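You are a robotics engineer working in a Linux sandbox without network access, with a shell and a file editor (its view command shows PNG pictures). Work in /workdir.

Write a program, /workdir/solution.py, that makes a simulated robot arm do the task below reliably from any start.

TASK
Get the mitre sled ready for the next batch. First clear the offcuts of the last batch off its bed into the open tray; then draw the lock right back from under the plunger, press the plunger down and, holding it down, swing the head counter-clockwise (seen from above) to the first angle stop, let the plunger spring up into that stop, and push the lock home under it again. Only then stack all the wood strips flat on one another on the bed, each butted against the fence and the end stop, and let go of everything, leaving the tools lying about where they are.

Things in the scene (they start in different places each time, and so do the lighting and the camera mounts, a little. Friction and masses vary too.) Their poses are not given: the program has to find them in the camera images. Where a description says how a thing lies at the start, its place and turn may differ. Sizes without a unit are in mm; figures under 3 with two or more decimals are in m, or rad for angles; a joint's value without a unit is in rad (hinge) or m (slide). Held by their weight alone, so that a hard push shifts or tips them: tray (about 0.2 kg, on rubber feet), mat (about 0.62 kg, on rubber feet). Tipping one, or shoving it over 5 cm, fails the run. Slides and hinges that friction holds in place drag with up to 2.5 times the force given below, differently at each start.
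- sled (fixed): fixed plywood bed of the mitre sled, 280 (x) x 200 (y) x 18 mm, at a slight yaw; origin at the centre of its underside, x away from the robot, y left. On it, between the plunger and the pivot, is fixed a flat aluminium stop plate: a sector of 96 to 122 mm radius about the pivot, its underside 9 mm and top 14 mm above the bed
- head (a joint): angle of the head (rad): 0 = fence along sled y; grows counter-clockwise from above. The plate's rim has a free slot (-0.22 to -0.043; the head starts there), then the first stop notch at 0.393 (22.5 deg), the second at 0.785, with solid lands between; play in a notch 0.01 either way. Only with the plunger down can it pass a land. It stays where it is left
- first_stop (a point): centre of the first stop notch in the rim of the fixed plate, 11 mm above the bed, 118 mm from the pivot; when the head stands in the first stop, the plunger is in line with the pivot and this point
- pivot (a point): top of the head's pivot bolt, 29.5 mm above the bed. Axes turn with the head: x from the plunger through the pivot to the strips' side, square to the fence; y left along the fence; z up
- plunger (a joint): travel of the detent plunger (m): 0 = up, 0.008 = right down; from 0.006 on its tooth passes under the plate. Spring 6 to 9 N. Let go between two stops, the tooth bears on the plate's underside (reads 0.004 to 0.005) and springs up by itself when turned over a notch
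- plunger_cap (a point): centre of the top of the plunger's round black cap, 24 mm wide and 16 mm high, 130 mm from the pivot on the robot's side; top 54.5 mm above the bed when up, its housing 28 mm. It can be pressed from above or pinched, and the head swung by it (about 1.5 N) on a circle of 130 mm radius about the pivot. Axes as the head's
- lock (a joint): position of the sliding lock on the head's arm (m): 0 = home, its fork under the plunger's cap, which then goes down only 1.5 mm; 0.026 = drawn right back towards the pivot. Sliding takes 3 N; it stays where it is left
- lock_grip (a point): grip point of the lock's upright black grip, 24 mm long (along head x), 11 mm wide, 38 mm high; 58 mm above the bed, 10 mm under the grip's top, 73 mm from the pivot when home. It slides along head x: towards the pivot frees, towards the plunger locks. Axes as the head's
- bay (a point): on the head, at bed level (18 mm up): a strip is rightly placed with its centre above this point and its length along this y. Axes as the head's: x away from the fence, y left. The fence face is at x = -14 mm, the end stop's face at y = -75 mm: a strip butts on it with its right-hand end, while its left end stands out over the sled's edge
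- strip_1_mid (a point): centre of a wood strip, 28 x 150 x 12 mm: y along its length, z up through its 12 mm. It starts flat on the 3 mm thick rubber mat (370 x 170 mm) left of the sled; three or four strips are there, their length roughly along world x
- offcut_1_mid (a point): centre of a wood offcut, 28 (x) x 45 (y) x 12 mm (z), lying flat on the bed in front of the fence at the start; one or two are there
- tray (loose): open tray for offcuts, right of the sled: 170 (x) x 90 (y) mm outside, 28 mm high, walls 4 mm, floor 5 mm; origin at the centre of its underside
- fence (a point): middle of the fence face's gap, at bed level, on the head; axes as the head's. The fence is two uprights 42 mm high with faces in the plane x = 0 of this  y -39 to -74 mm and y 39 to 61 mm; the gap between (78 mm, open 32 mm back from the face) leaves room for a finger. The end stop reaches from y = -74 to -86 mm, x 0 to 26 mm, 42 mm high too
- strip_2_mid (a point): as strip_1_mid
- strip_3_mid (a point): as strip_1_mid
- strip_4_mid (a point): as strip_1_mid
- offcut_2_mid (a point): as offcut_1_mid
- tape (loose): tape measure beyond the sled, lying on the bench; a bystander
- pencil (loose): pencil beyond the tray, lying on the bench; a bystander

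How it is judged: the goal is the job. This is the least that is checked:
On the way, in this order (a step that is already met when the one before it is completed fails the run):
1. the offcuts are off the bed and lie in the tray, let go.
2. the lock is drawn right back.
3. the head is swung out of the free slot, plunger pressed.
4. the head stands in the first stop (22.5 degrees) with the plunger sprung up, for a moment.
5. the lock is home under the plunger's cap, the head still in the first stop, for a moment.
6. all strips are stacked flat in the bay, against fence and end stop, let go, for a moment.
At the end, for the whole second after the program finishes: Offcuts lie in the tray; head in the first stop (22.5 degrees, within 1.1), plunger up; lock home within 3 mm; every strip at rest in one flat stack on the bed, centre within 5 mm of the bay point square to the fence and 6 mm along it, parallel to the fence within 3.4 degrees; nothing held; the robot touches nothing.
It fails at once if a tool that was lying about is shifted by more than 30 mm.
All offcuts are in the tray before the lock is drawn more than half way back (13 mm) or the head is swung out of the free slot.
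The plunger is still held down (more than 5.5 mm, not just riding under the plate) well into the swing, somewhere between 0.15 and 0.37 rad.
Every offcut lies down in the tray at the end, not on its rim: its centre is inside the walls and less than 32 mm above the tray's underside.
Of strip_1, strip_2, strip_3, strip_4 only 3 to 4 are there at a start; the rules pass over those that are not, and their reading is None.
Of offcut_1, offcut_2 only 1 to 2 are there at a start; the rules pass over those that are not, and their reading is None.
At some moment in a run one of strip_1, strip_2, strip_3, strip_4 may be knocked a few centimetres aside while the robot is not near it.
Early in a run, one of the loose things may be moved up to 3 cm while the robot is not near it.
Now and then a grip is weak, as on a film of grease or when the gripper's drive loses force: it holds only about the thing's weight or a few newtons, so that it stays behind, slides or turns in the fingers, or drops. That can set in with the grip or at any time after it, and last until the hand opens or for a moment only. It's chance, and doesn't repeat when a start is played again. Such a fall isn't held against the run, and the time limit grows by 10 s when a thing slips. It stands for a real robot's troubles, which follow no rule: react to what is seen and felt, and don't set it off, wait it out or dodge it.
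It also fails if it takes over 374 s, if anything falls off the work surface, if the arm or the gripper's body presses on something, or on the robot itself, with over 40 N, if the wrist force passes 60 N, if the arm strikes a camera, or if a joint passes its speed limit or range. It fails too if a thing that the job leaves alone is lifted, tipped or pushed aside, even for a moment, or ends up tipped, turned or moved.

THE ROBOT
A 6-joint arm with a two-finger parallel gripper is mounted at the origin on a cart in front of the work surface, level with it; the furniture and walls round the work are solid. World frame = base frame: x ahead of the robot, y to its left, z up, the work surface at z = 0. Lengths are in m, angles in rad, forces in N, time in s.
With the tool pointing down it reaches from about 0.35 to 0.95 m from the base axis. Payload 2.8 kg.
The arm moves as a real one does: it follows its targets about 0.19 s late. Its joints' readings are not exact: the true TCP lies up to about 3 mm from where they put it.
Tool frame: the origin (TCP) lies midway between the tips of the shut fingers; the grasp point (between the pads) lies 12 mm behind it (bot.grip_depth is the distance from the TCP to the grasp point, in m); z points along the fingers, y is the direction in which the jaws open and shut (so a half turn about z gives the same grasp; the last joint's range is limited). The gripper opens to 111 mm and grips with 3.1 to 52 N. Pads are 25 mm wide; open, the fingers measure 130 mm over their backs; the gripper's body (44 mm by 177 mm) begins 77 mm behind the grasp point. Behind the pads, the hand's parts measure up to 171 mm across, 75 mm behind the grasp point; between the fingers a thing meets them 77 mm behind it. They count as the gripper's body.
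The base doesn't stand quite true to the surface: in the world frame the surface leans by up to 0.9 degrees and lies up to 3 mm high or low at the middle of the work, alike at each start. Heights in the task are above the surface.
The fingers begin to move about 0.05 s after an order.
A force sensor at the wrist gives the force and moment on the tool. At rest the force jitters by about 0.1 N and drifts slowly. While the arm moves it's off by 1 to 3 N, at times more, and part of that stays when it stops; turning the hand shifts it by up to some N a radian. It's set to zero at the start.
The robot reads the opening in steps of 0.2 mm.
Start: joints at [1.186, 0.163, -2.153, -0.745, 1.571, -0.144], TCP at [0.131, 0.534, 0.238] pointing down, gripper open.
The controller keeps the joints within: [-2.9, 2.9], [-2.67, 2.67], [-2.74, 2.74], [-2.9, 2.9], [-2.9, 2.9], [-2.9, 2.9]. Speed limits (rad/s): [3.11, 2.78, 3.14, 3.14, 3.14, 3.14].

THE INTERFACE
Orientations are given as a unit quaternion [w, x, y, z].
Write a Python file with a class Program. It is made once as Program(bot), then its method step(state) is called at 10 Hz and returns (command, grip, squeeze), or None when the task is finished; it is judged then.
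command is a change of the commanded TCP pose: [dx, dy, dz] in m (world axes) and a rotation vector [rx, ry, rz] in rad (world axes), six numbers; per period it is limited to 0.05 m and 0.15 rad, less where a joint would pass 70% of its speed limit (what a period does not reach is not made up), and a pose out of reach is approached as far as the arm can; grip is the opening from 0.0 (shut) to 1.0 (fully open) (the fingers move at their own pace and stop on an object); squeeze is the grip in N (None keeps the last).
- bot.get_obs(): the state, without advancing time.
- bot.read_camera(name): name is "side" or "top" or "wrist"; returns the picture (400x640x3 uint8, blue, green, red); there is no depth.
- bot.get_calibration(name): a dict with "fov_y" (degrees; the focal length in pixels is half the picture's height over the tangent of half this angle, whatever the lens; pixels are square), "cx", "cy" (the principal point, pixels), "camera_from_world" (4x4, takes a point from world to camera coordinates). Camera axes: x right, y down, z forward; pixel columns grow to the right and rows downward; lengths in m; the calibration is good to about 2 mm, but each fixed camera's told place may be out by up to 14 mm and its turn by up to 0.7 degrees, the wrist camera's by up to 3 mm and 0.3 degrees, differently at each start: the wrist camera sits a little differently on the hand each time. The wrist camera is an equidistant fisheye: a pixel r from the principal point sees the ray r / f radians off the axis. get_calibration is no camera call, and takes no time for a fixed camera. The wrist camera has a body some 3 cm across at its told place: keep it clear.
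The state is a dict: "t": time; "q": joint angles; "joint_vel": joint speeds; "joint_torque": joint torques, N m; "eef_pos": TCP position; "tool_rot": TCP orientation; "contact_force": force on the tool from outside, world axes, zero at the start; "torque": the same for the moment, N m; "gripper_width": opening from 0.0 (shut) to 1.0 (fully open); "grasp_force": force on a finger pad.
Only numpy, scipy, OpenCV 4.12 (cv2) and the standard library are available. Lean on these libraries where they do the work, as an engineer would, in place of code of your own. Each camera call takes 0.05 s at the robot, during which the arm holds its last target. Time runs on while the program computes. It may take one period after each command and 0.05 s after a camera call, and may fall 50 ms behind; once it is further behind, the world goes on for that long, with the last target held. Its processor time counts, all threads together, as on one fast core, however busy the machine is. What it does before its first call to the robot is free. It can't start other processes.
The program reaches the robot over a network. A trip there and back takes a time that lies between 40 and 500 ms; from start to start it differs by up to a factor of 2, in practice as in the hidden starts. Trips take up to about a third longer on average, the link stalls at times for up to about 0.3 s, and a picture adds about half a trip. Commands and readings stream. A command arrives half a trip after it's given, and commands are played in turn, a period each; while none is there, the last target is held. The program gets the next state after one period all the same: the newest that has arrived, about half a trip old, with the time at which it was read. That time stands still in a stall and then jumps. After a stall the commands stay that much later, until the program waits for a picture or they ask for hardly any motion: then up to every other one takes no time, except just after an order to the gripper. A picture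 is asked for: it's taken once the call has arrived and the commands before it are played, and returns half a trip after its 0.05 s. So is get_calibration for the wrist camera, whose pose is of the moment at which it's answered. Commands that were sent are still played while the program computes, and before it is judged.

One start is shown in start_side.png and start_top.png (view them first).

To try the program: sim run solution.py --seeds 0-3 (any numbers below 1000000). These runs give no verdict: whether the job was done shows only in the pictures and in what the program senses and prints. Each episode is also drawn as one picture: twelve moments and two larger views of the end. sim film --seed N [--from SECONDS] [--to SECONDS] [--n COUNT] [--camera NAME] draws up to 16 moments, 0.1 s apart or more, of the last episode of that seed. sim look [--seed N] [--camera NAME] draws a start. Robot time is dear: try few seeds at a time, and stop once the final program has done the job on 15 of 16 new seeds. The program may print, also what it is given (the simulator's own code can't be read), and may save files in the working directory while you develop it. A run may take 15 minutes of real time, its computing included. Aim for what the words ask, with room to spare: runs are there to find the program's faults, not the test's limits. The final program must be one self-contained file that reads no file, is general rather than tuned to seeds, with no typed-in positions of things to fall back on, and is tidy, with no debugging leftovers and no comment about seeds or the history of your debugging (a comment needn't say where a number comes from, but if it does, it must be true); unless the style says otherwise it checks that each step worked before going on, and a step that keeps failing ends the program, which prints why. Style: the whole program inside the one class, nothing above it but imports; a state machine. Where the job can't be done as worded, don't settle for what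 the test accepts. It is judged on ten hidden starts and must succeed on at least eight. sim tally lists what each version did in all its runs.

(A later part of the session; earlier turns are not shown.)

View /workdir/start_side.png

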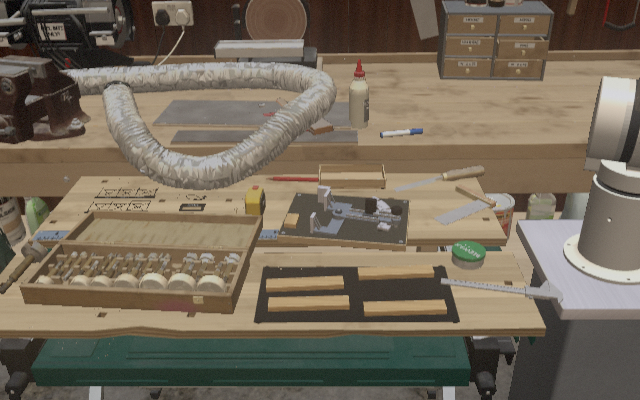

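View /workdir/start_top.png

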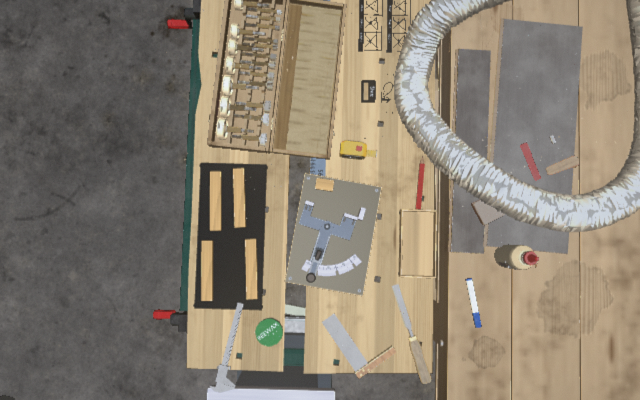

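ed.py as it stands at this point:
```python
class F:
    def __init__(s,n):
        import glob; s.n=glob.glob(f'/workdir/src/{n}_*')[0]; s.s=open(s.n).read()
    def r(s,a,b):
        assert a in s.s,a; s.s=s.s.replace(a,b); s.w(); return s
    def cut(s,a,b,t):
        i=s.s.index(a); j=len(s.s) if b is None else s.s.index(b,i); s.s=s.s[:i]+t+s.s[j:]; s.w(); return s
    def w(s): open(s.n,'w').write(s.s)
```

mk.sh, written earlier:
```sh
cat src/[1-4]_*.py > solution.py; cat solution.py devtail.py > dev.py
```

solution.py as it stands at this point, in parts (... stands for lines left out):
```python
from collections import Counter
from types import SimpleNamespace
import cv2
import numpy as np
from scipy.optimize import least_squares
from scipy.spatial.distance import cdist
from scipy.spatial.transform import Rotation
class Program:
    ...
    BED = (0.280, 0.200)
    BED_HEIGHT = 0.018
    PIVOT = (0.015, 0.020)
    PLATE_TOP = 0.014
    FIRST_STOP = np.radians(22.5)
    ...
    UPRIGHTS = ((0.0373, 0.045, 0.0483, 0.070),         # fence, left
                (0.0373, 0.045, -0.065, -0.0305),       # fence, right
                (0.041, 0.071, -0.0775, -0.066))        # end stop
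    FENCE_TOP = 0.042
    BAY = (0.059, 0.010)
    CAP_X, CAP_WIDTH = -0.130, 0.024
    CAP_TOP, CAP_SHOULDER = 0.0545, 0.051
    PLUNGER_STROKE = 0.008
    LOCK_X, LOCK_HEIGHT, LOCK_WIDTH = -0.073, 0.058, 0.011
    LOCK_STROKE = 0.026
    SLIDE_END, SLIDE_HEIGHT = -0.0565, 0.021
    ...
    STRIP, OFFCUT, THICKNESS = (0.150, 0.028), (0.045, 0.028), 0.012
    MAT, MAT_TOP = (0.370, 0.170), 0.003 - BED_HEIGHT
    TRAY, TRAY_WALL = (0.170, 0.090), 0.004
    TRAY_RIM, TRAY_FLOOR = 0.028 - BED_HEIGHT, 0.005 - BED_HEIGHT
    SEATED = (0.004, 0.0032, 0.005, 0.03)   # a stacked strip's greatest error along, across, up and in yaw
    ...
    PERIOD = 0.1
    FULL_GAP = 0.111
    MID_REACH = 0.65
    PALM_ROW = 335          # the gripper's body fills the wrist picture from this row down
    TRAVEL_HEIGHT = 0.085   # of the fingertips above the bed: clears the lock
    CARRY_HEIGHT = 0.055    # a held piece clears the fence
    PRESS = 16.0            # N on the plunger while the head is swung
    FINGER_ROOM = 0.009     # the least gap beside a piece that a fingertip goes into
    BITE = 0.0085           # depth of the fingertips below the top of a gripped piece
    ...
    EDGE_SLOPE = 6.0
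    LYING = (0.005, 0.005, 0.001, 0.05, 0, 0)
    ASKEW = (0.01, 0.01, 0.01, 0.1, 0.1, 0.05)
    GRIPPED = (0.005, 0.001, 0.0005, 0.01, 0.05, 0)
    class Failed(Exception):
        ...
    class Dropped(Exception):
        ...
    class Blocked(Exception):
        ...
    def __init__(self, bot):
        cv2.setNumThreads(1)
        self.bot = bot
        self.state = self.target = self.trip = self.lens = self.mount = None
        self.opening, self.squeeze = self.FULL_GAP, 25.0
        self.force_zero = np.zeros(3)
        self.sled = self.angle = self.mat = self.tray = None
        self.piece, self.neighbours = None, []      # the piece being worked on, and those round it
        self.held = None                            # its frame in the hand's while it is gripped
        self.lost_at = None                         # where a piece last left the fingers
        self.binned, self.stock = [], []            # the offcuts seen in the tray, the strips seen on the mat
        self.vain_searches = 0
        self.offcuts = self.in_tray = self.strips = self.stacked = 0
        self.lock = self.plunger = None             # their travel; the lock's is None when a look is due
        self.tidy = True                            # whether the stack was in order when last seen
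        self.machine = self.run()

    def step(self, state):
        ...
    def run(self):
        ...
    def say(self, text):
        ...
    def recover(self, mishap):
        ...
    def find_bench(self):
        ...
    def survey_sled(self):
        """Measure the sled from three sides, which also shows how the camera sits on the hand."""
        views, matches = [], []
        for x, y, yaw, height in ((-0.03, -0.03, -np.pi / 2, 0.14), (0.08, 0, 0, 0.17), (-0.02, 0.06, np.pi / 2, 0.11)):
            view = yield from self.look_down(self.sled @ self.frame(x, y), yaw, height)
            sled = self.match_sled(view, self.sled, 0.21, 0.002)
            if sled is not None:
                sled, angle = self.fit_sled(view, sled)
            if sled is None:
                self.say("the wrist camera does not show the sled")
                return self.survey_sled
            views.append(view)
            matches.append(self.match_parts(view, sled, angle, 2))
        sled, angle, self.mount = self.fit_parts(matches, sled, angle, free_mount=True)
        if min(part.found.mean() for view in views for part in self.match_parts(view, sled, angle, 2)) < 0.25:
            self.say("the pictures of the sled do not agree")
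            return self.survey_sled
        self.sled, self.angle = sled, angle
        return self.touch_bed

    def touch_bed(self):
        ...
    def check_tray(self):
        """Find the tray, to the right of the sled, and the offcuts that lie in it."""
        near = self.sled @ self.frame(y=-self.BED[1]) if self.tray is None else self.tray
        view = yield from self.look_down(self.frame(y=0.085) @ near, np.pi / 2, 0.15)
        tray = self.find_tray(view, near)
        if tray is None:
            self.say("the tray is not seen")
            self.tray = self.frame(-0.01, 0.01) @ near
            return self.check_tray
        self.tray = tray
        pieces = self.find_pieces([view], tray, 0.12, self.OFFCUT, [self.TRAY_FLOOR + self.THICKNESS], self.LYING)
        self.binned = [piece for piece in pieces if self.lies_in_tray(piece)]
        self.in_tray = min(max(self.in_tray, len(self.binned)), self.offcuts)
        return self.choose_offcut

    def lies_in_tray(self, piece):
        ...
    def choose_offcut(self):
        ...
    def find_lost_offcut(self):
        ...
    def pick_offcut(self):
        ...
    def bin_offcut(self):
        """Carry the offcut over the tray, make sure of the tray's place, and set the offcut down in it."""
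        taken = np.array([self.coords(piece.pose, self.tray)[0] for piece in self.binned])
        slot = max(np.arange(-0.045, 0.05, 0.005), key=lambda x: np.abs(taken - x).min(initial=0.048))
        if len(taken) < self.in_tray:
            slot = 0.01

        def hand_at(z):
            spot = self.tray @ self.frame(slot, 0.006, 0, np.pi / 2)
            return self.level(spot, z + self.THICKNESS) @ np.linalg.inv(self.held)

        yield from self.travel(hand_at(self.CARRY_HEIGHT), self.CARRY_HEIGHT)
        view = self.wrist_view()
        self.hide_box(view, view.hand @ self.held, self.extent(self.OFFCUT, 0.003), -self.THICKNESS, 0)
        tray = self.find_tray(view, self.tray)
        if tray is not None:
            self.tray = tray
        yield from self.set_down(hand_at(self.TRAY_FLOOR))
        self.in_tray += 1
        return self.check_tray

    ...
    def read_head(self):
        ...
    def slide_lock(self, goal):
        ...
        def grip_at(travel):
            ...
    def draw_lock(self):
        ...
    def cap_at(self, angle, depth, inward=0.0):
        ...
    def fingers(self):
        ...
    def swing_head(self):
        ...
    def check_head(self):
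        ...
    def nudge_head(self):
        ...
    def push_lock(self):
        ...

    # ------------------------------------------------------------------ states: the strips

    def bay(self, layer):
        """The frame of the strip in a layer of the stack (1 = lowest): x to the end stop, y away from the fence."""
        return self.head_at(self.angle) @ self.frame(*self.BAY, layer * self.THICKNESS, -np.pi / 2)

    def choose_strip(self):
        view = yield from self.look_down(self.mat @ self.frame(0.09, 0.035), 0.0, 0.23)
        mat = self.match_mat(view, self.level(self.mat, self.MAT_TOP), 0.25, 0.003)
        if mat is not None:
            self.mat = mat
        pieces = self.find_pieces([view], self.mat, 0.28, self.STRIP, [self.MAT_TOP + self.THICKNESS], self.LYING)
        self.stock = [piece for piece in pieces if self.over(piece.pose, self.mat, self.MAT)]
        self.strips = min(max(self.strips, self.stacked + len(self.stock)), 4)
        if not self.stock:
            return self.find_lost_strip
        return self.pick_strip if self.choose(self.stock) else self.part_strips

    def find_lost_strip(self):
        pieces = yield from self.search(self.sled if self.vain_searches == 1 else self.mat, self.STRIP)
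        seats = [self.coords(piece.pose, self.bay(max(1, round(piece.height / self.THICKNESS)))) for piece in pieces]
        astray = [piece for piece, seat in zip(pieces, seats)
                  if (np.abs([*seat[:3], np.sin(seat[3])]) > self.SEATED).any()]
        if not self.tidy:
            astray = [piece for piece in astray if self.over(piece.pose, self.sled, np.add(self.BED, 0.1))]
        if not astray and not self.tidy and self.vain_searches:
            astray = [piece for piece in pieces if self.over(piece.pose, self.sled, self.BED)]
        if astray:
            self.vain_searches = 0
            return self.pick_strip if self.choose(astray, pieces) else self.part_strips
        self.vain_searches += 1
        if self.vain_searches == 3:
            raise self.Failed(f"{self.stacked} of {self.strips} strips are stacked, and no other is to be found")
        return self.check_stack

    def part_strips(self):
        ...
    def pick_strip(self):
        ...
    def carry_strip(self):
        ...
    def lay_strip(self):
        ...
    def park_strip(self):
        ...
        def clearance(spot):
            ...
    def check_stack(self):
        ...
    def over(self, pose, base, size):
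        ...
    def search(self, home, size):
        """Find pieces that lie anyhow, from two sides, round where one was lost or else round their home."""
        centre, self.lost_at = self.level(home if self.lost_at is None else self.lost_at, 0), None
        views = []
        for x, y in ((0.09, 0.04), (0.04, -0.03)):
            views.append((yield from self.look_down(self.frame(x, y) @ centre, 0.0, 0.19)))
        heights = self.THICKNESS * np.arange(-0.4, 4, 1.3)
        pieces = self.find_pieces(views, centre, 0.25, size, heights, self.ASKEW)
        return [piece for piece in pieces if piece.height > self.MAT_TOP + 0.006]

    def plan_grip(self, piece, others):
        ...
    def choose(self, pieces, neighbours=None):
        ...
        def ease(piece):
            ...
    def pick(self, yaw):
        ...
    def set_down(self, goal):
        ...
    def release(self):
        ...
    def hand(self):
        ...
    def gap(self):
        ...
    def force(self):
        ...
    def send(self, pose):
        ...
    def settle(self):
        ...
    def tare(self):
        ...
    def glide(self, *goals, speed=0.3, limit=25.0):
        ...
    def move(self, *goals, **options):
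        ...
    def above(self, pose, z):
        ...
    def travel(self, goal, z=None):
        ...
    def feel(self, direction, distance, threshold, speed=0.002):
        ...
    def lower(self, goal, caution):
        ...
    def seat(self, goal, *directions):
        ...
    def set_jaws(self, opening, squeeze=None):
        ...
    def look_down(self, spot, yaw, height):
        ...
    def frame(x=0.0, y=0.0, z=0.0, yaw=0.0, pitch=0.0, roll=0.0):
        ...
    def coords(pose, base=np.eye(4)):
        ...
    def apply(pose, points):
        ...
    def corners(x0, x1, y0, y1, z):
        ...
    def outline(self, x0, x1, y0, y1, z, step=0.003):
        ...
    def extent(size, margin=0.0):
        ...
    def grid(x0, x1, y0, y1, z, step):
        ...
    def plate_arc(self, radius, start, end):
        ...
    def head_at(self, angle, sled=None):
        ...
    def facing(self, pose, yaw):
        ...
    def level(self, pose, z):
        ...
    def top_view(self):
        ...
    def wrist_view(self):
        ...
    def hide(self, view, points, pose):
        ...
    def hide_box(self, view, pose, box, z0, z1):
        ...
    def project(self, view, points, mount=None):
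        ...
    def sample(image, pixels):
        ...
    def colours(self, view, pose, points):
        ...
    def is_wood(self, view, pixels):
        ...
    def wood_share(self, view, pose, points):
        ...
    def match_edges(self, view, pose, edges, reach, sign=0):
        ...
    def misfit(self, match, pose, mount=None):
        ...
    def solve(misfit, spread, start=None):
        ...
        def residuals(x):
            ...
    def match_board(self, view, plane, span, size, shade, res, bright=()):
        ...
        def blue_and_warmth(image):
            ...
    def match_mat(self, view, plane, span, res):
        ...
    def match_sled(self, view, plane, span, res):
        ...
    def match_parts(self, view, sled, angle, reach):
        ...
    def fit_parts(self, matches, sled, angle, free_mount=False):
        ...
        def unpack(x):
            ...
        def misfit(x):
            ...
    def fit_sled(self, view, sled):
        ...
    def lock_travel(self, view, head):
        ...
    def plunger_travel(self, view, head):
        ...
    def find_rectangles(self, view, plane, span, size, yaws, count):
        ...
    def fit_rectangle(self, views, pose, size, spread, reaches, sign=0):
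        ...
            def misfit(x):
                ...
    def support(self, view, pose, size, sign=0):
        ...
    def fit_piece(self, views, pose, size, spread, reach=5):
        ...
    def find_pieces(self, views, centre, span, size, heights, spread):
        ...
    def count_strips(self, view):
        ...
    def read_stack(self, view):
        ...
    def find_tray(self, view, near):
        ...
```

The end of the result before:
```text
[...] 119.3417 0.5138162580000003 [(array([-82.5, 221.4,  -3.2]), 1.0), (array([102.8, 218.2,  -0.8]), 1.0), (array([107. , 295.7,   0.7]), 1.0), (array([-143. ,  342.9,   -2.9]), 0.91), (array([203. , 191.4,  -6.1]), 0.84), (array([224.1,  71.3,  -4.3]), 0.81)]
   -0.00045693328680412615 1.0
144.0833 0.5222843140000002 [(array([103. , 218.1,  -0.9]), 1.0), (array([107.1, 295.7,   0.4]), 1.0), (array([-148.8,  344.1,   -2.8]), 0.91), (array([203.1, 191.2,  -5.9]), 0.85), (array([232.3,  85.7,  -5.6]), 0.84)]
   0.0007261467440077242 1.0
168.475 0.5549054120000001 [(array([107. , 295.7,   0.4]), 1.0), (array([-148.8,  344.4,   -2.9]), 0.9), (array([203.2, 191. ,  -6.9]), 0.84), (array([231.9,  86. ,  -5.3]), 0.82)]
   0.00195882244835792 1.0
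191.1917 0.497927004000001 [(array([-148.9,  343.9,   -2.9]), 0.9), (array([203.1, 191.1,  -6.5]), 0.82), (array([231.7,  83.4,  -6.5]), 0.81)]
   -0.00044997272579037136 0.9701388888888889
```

```bash
cd /workdir; python3 - <<'E'
from ed import F
s=F(2)
s.r("        views, matches = [], []\n","        self.bare_bench = [(yield from self.look_at_mat())]\n        views, matches = [], []\n")
s.r("                sled, angle = self.fit_sled(view, sled)\n","                self.sled = sled\n                sled, angle = self.fit_sled(view, sled)\n")
s.r("    def choose_strip(self):\n        view = yield from self.look_down(self.mat @ self.frame(0.09, 0.035), 0.0, 0.23)\n",'''    def look_at_mat(self):
        return (yield from self.look_down(self.mat @ self.frame(0.09, 0.035), 0.0, 0.23))

    def choose_strip(self):
        view = yield from self.look_at_mat()
''')
s.r("        self.tray = tray\n        pieces","        self.tray = tray\n        if not self.offcuts:\n            self.bare_bench.append(view)\n        pieces")
s.r("        self.vain_searches = 0\n        self.offcuts","        self.bare_bench = []                        # early pictures, with no stray wood in them\n        self.vain_searches = 0\n        self.offcuts")
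s.r('''if piece.height > self.MAT_TOP + 0.006]
''','''if piece.height > self.MAT_TOP + 0.005 and not self.is_furniture(piece)]

    def is_furniture(self, piece):
        """Whether an outline off mat and bed was there from the start."""
        if self.over(piece.pose, self.mat, self.MAT) or self.over(piece.pose, self.sled, self.BED):
            return False
        earlier = [self.fit_piece([view], piece.pose, piece.size, self.LYING) for view in self.bare_bench]
        return any(fit and fit.support > piece.support - 0.15 for fit in earlier)
''')
E
sh mk.sh; cat > run.sh <<'E'
sim run ${2:-dev.py} --seeds $1 > last.log 2>&1; cat last.log >> all.log; grep -v '^      >\|drawn\|printed:' last.log | sed 's/array//;s/(forces smoothed[^)]*)//'
E
time sh run.sh 1-4
```

```text
seed 1: ran (205.62 s, 15.26 s of it while the program computed)
  peaks : {'wrist_N': 31.11, 'joint_speed': 0.46}
    ID 76888 trip 0.24
       count 3.21
       sled [ 555.  -150.8   17.7    8.5    9.3   -2.9] -0.193 mount [ 2.2 -1.1  2.2  0.8 -2.3 -1.3]
         27.1 pick (([ 0.2, -0.1,  1.1,  0.9,  0. ,  0. ]), 13.0, 1.0)
         49.6 pick (([-0.9, -0.2,  0.9, -4.6,  0. , -0. ]), 12.8, 1.0)
    [ 74.1 s] head at -11.18 degrees, lock at 0.8 mm, plunger at 0.0 mm
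    [ 82.5 s] head at -11.23 degrees, lock at 25.8 mm, plunger at -0.2 mm
    [ 99.7 s] head at 22.19 degrees, lock at 25.8 mm, plunger at 4.0 mm
    [108.5 s] head at 22.64 degrees, lock at 25.8 mm, plunger at -0.5 mm
    [117.1 s] head at 22.57 degrees, lock at -0.7 mm, plunger at -0.7 mm
         123.0 pick (([-1.3,  0.8,  0.5, -0.7,  0. , -0. ]), -0.5, 1.0)
         132.4 carry_strip (([ 0.3,  0.5, -0. , -9.4, 25. ,  0. ]), 63.4, 0.91)
         143.8 read_stack (([-0.6,  0.3,  0.4,  3.7,  0. , -0. ]), 12.4, 0.97)
    [143.8 s] 1 of 3 strips stacked
         149.3 pick (([-0.8,  0.8,  0.8,  1.7,  0. ,  0. ]), -0.9, 1.0)
         158.7 carry_strip (([-0.2,  0.2, -0. , -5. ,  3.3,  0. ]), 63.4, 0.91)
         158.7 read_stack (([-1.7, -0.1, -0.1,  1.1,  0. , -0. ]), 11.9, 0.91)
         158.7 read_stack (([-0.5,  3.6, -0.4,  1.5,  0. , -0. ]), 23.6, 0.9)
         169.8 read_stack (([-0.4, -0.2,  0.7,  3.8,  0. ,  0. ]), 12.7, 0.73)
         169.8 read_stack (([-0.8,  0.2, -0.2,  4.5,  0. , -0. ]), 23.8, 1.0)
         169.8 read_stack (([-1.4,  0.7, -0.4,  4.5,  0. ,  0. ]), 35.6, 0.73)
    [169.8 s] 2 of 3 strips stacked
         182.0 read_stack (([ 0.3, -0.1,  0.7,  4.2,  0. ,  0. ]), 12.7, 0.73)
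         182.0 read_stack (([-0.4,  0.4,  1.3,  4.5,  0. , -0. ]), 25.3, 1.0)
         182.0 read_stack (([-1.3,  1.2, -1.5,  5.6,  0. ,  0. ]), 46.5, 0.74)
    [182.0 s] 2 of 3 strips stacked
         194.4 read_stack (([-0.4, -0.1,  0.7,  3.5,  0. ,  0. ]), 12.7, 0.73)
         194.4 read_stack (([-0.8,  0.4, -0.1,  3.5,  0. , -0. ]), 23.9, 1.0)
    [194.4 s] 2 of 3 strips stacked
    [201.3 s] giving up in find_lost_strip: 2 of 3 strips are stacked, and no other is to be found
seed 2: ran (275.07 s, 9.11 s of it while the program computed)
  peaks : {'wrist_N': 39.66, 'joint_speed': 0.42}
    ID 66824 trip 0.39
       count 3.25
       sled [ 531.8 -162.6   17.7 -170.6    6.8   -7. ] -0.11 mount [ 2.9  1.7  2.8 -0.  -1.5  1. ]
         29.8 pick (([-0.7,  0.4, -0.6,  1.5,  0. ,  0. ]), 11.4, 1.0)
    [ 56.9 s] head at -6.45 degrees, lock at 1.3 mm, plunger at -0.7 mm
    [ 65.8 s] head at -6.59 degrees, lock at 25.5 mm, plunger at -1.2 mm
    [ 83.0 s] head at 22.08 degrees, lock at 25.5 mm, plunger at 4.5 mm
    [ 92.8 s] head at 22.52 degrees, lock at 25.5 mm, plunger at 0.5 mm
    [102.3 s] head at 22.42 degrees, lock at -0.7 mm, plunger at -0.7 mm
         108.9 pick (([-0. ,  1.8,  3.1,  2.8,  0. , -0. ]), 0.1, 1.0)
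         119.2 carry_strip (([-0.6,  0.5, -0.1, -7.4,  8.1,  0. ]), 63.3, 0.91)
         131.9 read_stack (([-0.8,  0.2,  1.5,  2.4,  0. , -0. ]), 13.5, 1.0)
    [131.9 s] 1 of 3 strips stacked
    [135.1 s] a strip lies too close to another: pushing it out
         158.8 pick (([ 0.1,  0.8,  2.1,  2.7,  0. , -0. ]), 1.0, 1.0)
    [167.9 s] park_strip: The piece has left the fingers.
         178.1 pick None
    [178.1 s] the piece is no longer where it was seen
         184.4 pick (([-0.8,  0.6,  0.3, -0.3,  0. , -0. ]), -0.9, 1.0)
    [192.8 s] pick_strip: The piece has left the fingers.
         197.3 read_stack (([-0.6,  0.1,  1. , -0.8,  0. , -0. ]), 13.0, 1.0)
         197.3 read_stack (([-1.4,  0.9, -2.3, -1.6,  0. , -0. ]), 33.7, 0.75)
    [197.3 s] 1 of 3 strips stacked
         203.7 pick (([-0.4,  0.6,  2.1, -0.3,  0. , -0. ]), 0.9, 1.0)
         224.0 pick (([-0.3,  1.3,  2.7, -1.9,  0. , -0. ]), 1.3, 1.0)
         234.2 carry_strip (([-0.6,  0.7, -0.1, -7.2, 12.3,  0. ]), 63.3, 0.91)
         234.2 read_stack (([-1.9, -0. , -0. ,  2.1,  0. ,  0. ]), 12.0, 0.91)
         244.9 read_stack (([ 0. , -0.3,  0.4,  2.3,  0. ,  0. ]), 12.4, 0.73)
         244.9 read_stack (([-0.8,  0.2,  0.3,  2.5,  0. , -0. ]), 24.3, 1.0)
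         244.9 read_stack (([-1.1,  0.6,  0.3,  2. ,  0. ,  0. ]), 36.3, 0.94)
         244.9 read_stack (([ 0.1, -0. , -0.7,  1.9,  0. ,  0. ]), 47.3, 0.7)
    [244.9 s] 2 of 3 strips stacked
         251.6 pick (([ 0.2,  0.1,  3.2,  2.7,  0. , -0. ]), 0.3, 1.0)
         262.2 carry_strip (([-0.6,  0.3, -0. , -4.4, -8.7,  0. ]), 63.4, 0.91)
         262.2 read_stack (([-2.9, -3.9,  1. ,  2.2,  0. , -0. ]), 13.0, 0.91)
         262.2 read_stack (([-1.6, -0.2, -0.1,  2.7,  0. , -0. ]), 23.9, 0.91)
         273.5 read_stack (([-0. , -0.3,  0.7,  3.9,  0. , -0. ]), 24.7, 0.73)
         273.5 read_stack (([-0.6,  0.3,  2.2,  4.4,  0. , -0. ]), 38.2, 0.88)
         273.5 read_stack (([-1. ,  0.6, -1.3,  3.9,  0. , -0. ]), 46.7, 0.82)
    [273.5 s] 3 of 3 strips stacked
    [273.5 s] done: 1 offcut(s) in the tray, head locked, 3 strips stacked
seed 3: ran (193.57 s, 5.6 s of it while the program computed)
  peaks : {'wrist_N': 30.35, 'joint_speed': 0.4}
    ID 29456 trip 0.29
       count 3.24
       sled [ 531.2 -169.5   17.8  131.7    7.6   -3. ] -0.105 mount [ 1.   0.9  1.1  0.2 -1.8 -1. ]
         28.3 pick (([ -0.4,   0.1,  -0.6, -14.4,   0. ,   0. ]), 11.4, 1.0)
    [ 53.1 s] head at -6.04 degrees, lock at 0.3 mm, plunger at -0.2 mm
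    [ 61.6 s] head at -6.01 degrees, lock at 25.3 mm, plunger at -0.5 mm
    [ 77.3 s] head at 22.76 degrees, lock at 25.5 mm, plunger at 4.0 mm
    [ 85.6 s] head at 22.54 degrees, lock at 25.8 mm, plunger at 0.5 mm
    [ 94.5 s] head at 22.46 degrees, lock at -0.2 mm, plunger at 0.3 mm
         100.3 pick (([ 0. ,  0.3,  2.3,  0.3,  0. , -0. ]), 0.3, 1.0)
         109.7 carry_strip (([-0. ,  0.1, -0.2, -2.9,  5.7, -0. ]), 63.2, 0.91)
         121.1 read_stack (([ 0.1,  0.1,  1.2, -1. ,  0. , -0. ]), 13.2, 1.0)
         121.1 read_stack (([-0.4,  0.5, -0. , -1.6,  0. ,  0. ]), 24.0, 0.84)
    [121.1 s] 1 of 3 strips stacked
         126.5 pick (([-0.8,  0.8,  3. , -0.9,  0. ,  0. ]), 0.4, 1.0)
         145.5 pick (([-0. ,  0.3,  1.6,  1.3,  0. , -0. ]), 0.4, 1.0)
         154.8 carry_strip (([-0. ,  0.1, -0.2, -0.5, -2.1, -0. ]), 63.3, 0.91)
         154.8 read_stack (([-0.9, -0.2, -0.2,  2.6,  0. ,  0. ]), 11.8, 0.91)
         154.8 read_stack (([-0. ,  3.4, -1.3,  2.9,  0. ,  0. ]), 22.7, 0.9)
         165.8 read_stack (([ 0.3, -0.4,  0.3,  0.7,  0. , -0. ]), 12.3, 0.73)
         165.8 read_stack (([-0.2,  0.1,  0.7,  2.1,  0. ,  0. ]), 24.7, 1.0)
         165.8 read_stack (([-0.6,  0.5, -2.8,  2.5,  0. ,  0. ]), 33.2, 0.82)
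         165.8 read_stack (([-1.5,  1. , -0.4, -1.5,  0. , -0. ]), 47.6, 0.72)
    [165.8 s] 2 of 3 strips stacked
         171.5 pick (([-0.8,  0.2,  2.4, -1.1,  0. ,  0. ]), 0.1, 1.0)
         180.9 carry_strip (([-0.1,  0. , -0.1, -1.7, -1.4,  0. ]), 63.3, 0.91)
         180.9 read_stack (([-2.1, -4.1,  0.9,  1.8,  0. ,  0. ]), 12.9, 0.84)
         180.9 read_stack (([-0.9, -0.4, -0.2,  1.9,  0. ,  0. ]), 23.8, 0.91)
         192.0 read_stack (([ 0.7, -0.8,  1. ,  1.5,  0. ,  0. ]), 13.0, 0.72)
         192.0 read_stack (([ 0.1, -0.4,  0.4,  1.4,  0. ,  0. ]), 24.4, 0.73)
         192.0 read_stack (([-0.5,  0.1,  0.9,  2.2,  0. ,  0. ]), 36.9, 0.94)
         192.0 read_stack (([-1. ,  0.6, -0.4,  2.2,  0. ,  0. ]), 47.6, 0.79)
    [192.0 s] 3 of 3 strips stacked
    [192.0 s] done: 1 offcut(s) in the tray, head locked, 3 strips stacked
seed 4: ran (34.11 s, 1.55 s of it while the program computed)
  peaks : {'wrist_N': 0.92, 'joint_speed': 0.42}
    ID 67984 trip 0.31
       count 4.16
    [ 12.5 s] the wrist camera does not show the sled
    [ 22.4 s] the wrist camera does not show the sled
    [ 32.4 s] the wrist camera does not show the sled
    [ 32.4 s] giving up in survey_sled: no success in 3 tries
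4 run

real	4m2.284s
user	0m0.028s
sys	0m0.019s
```

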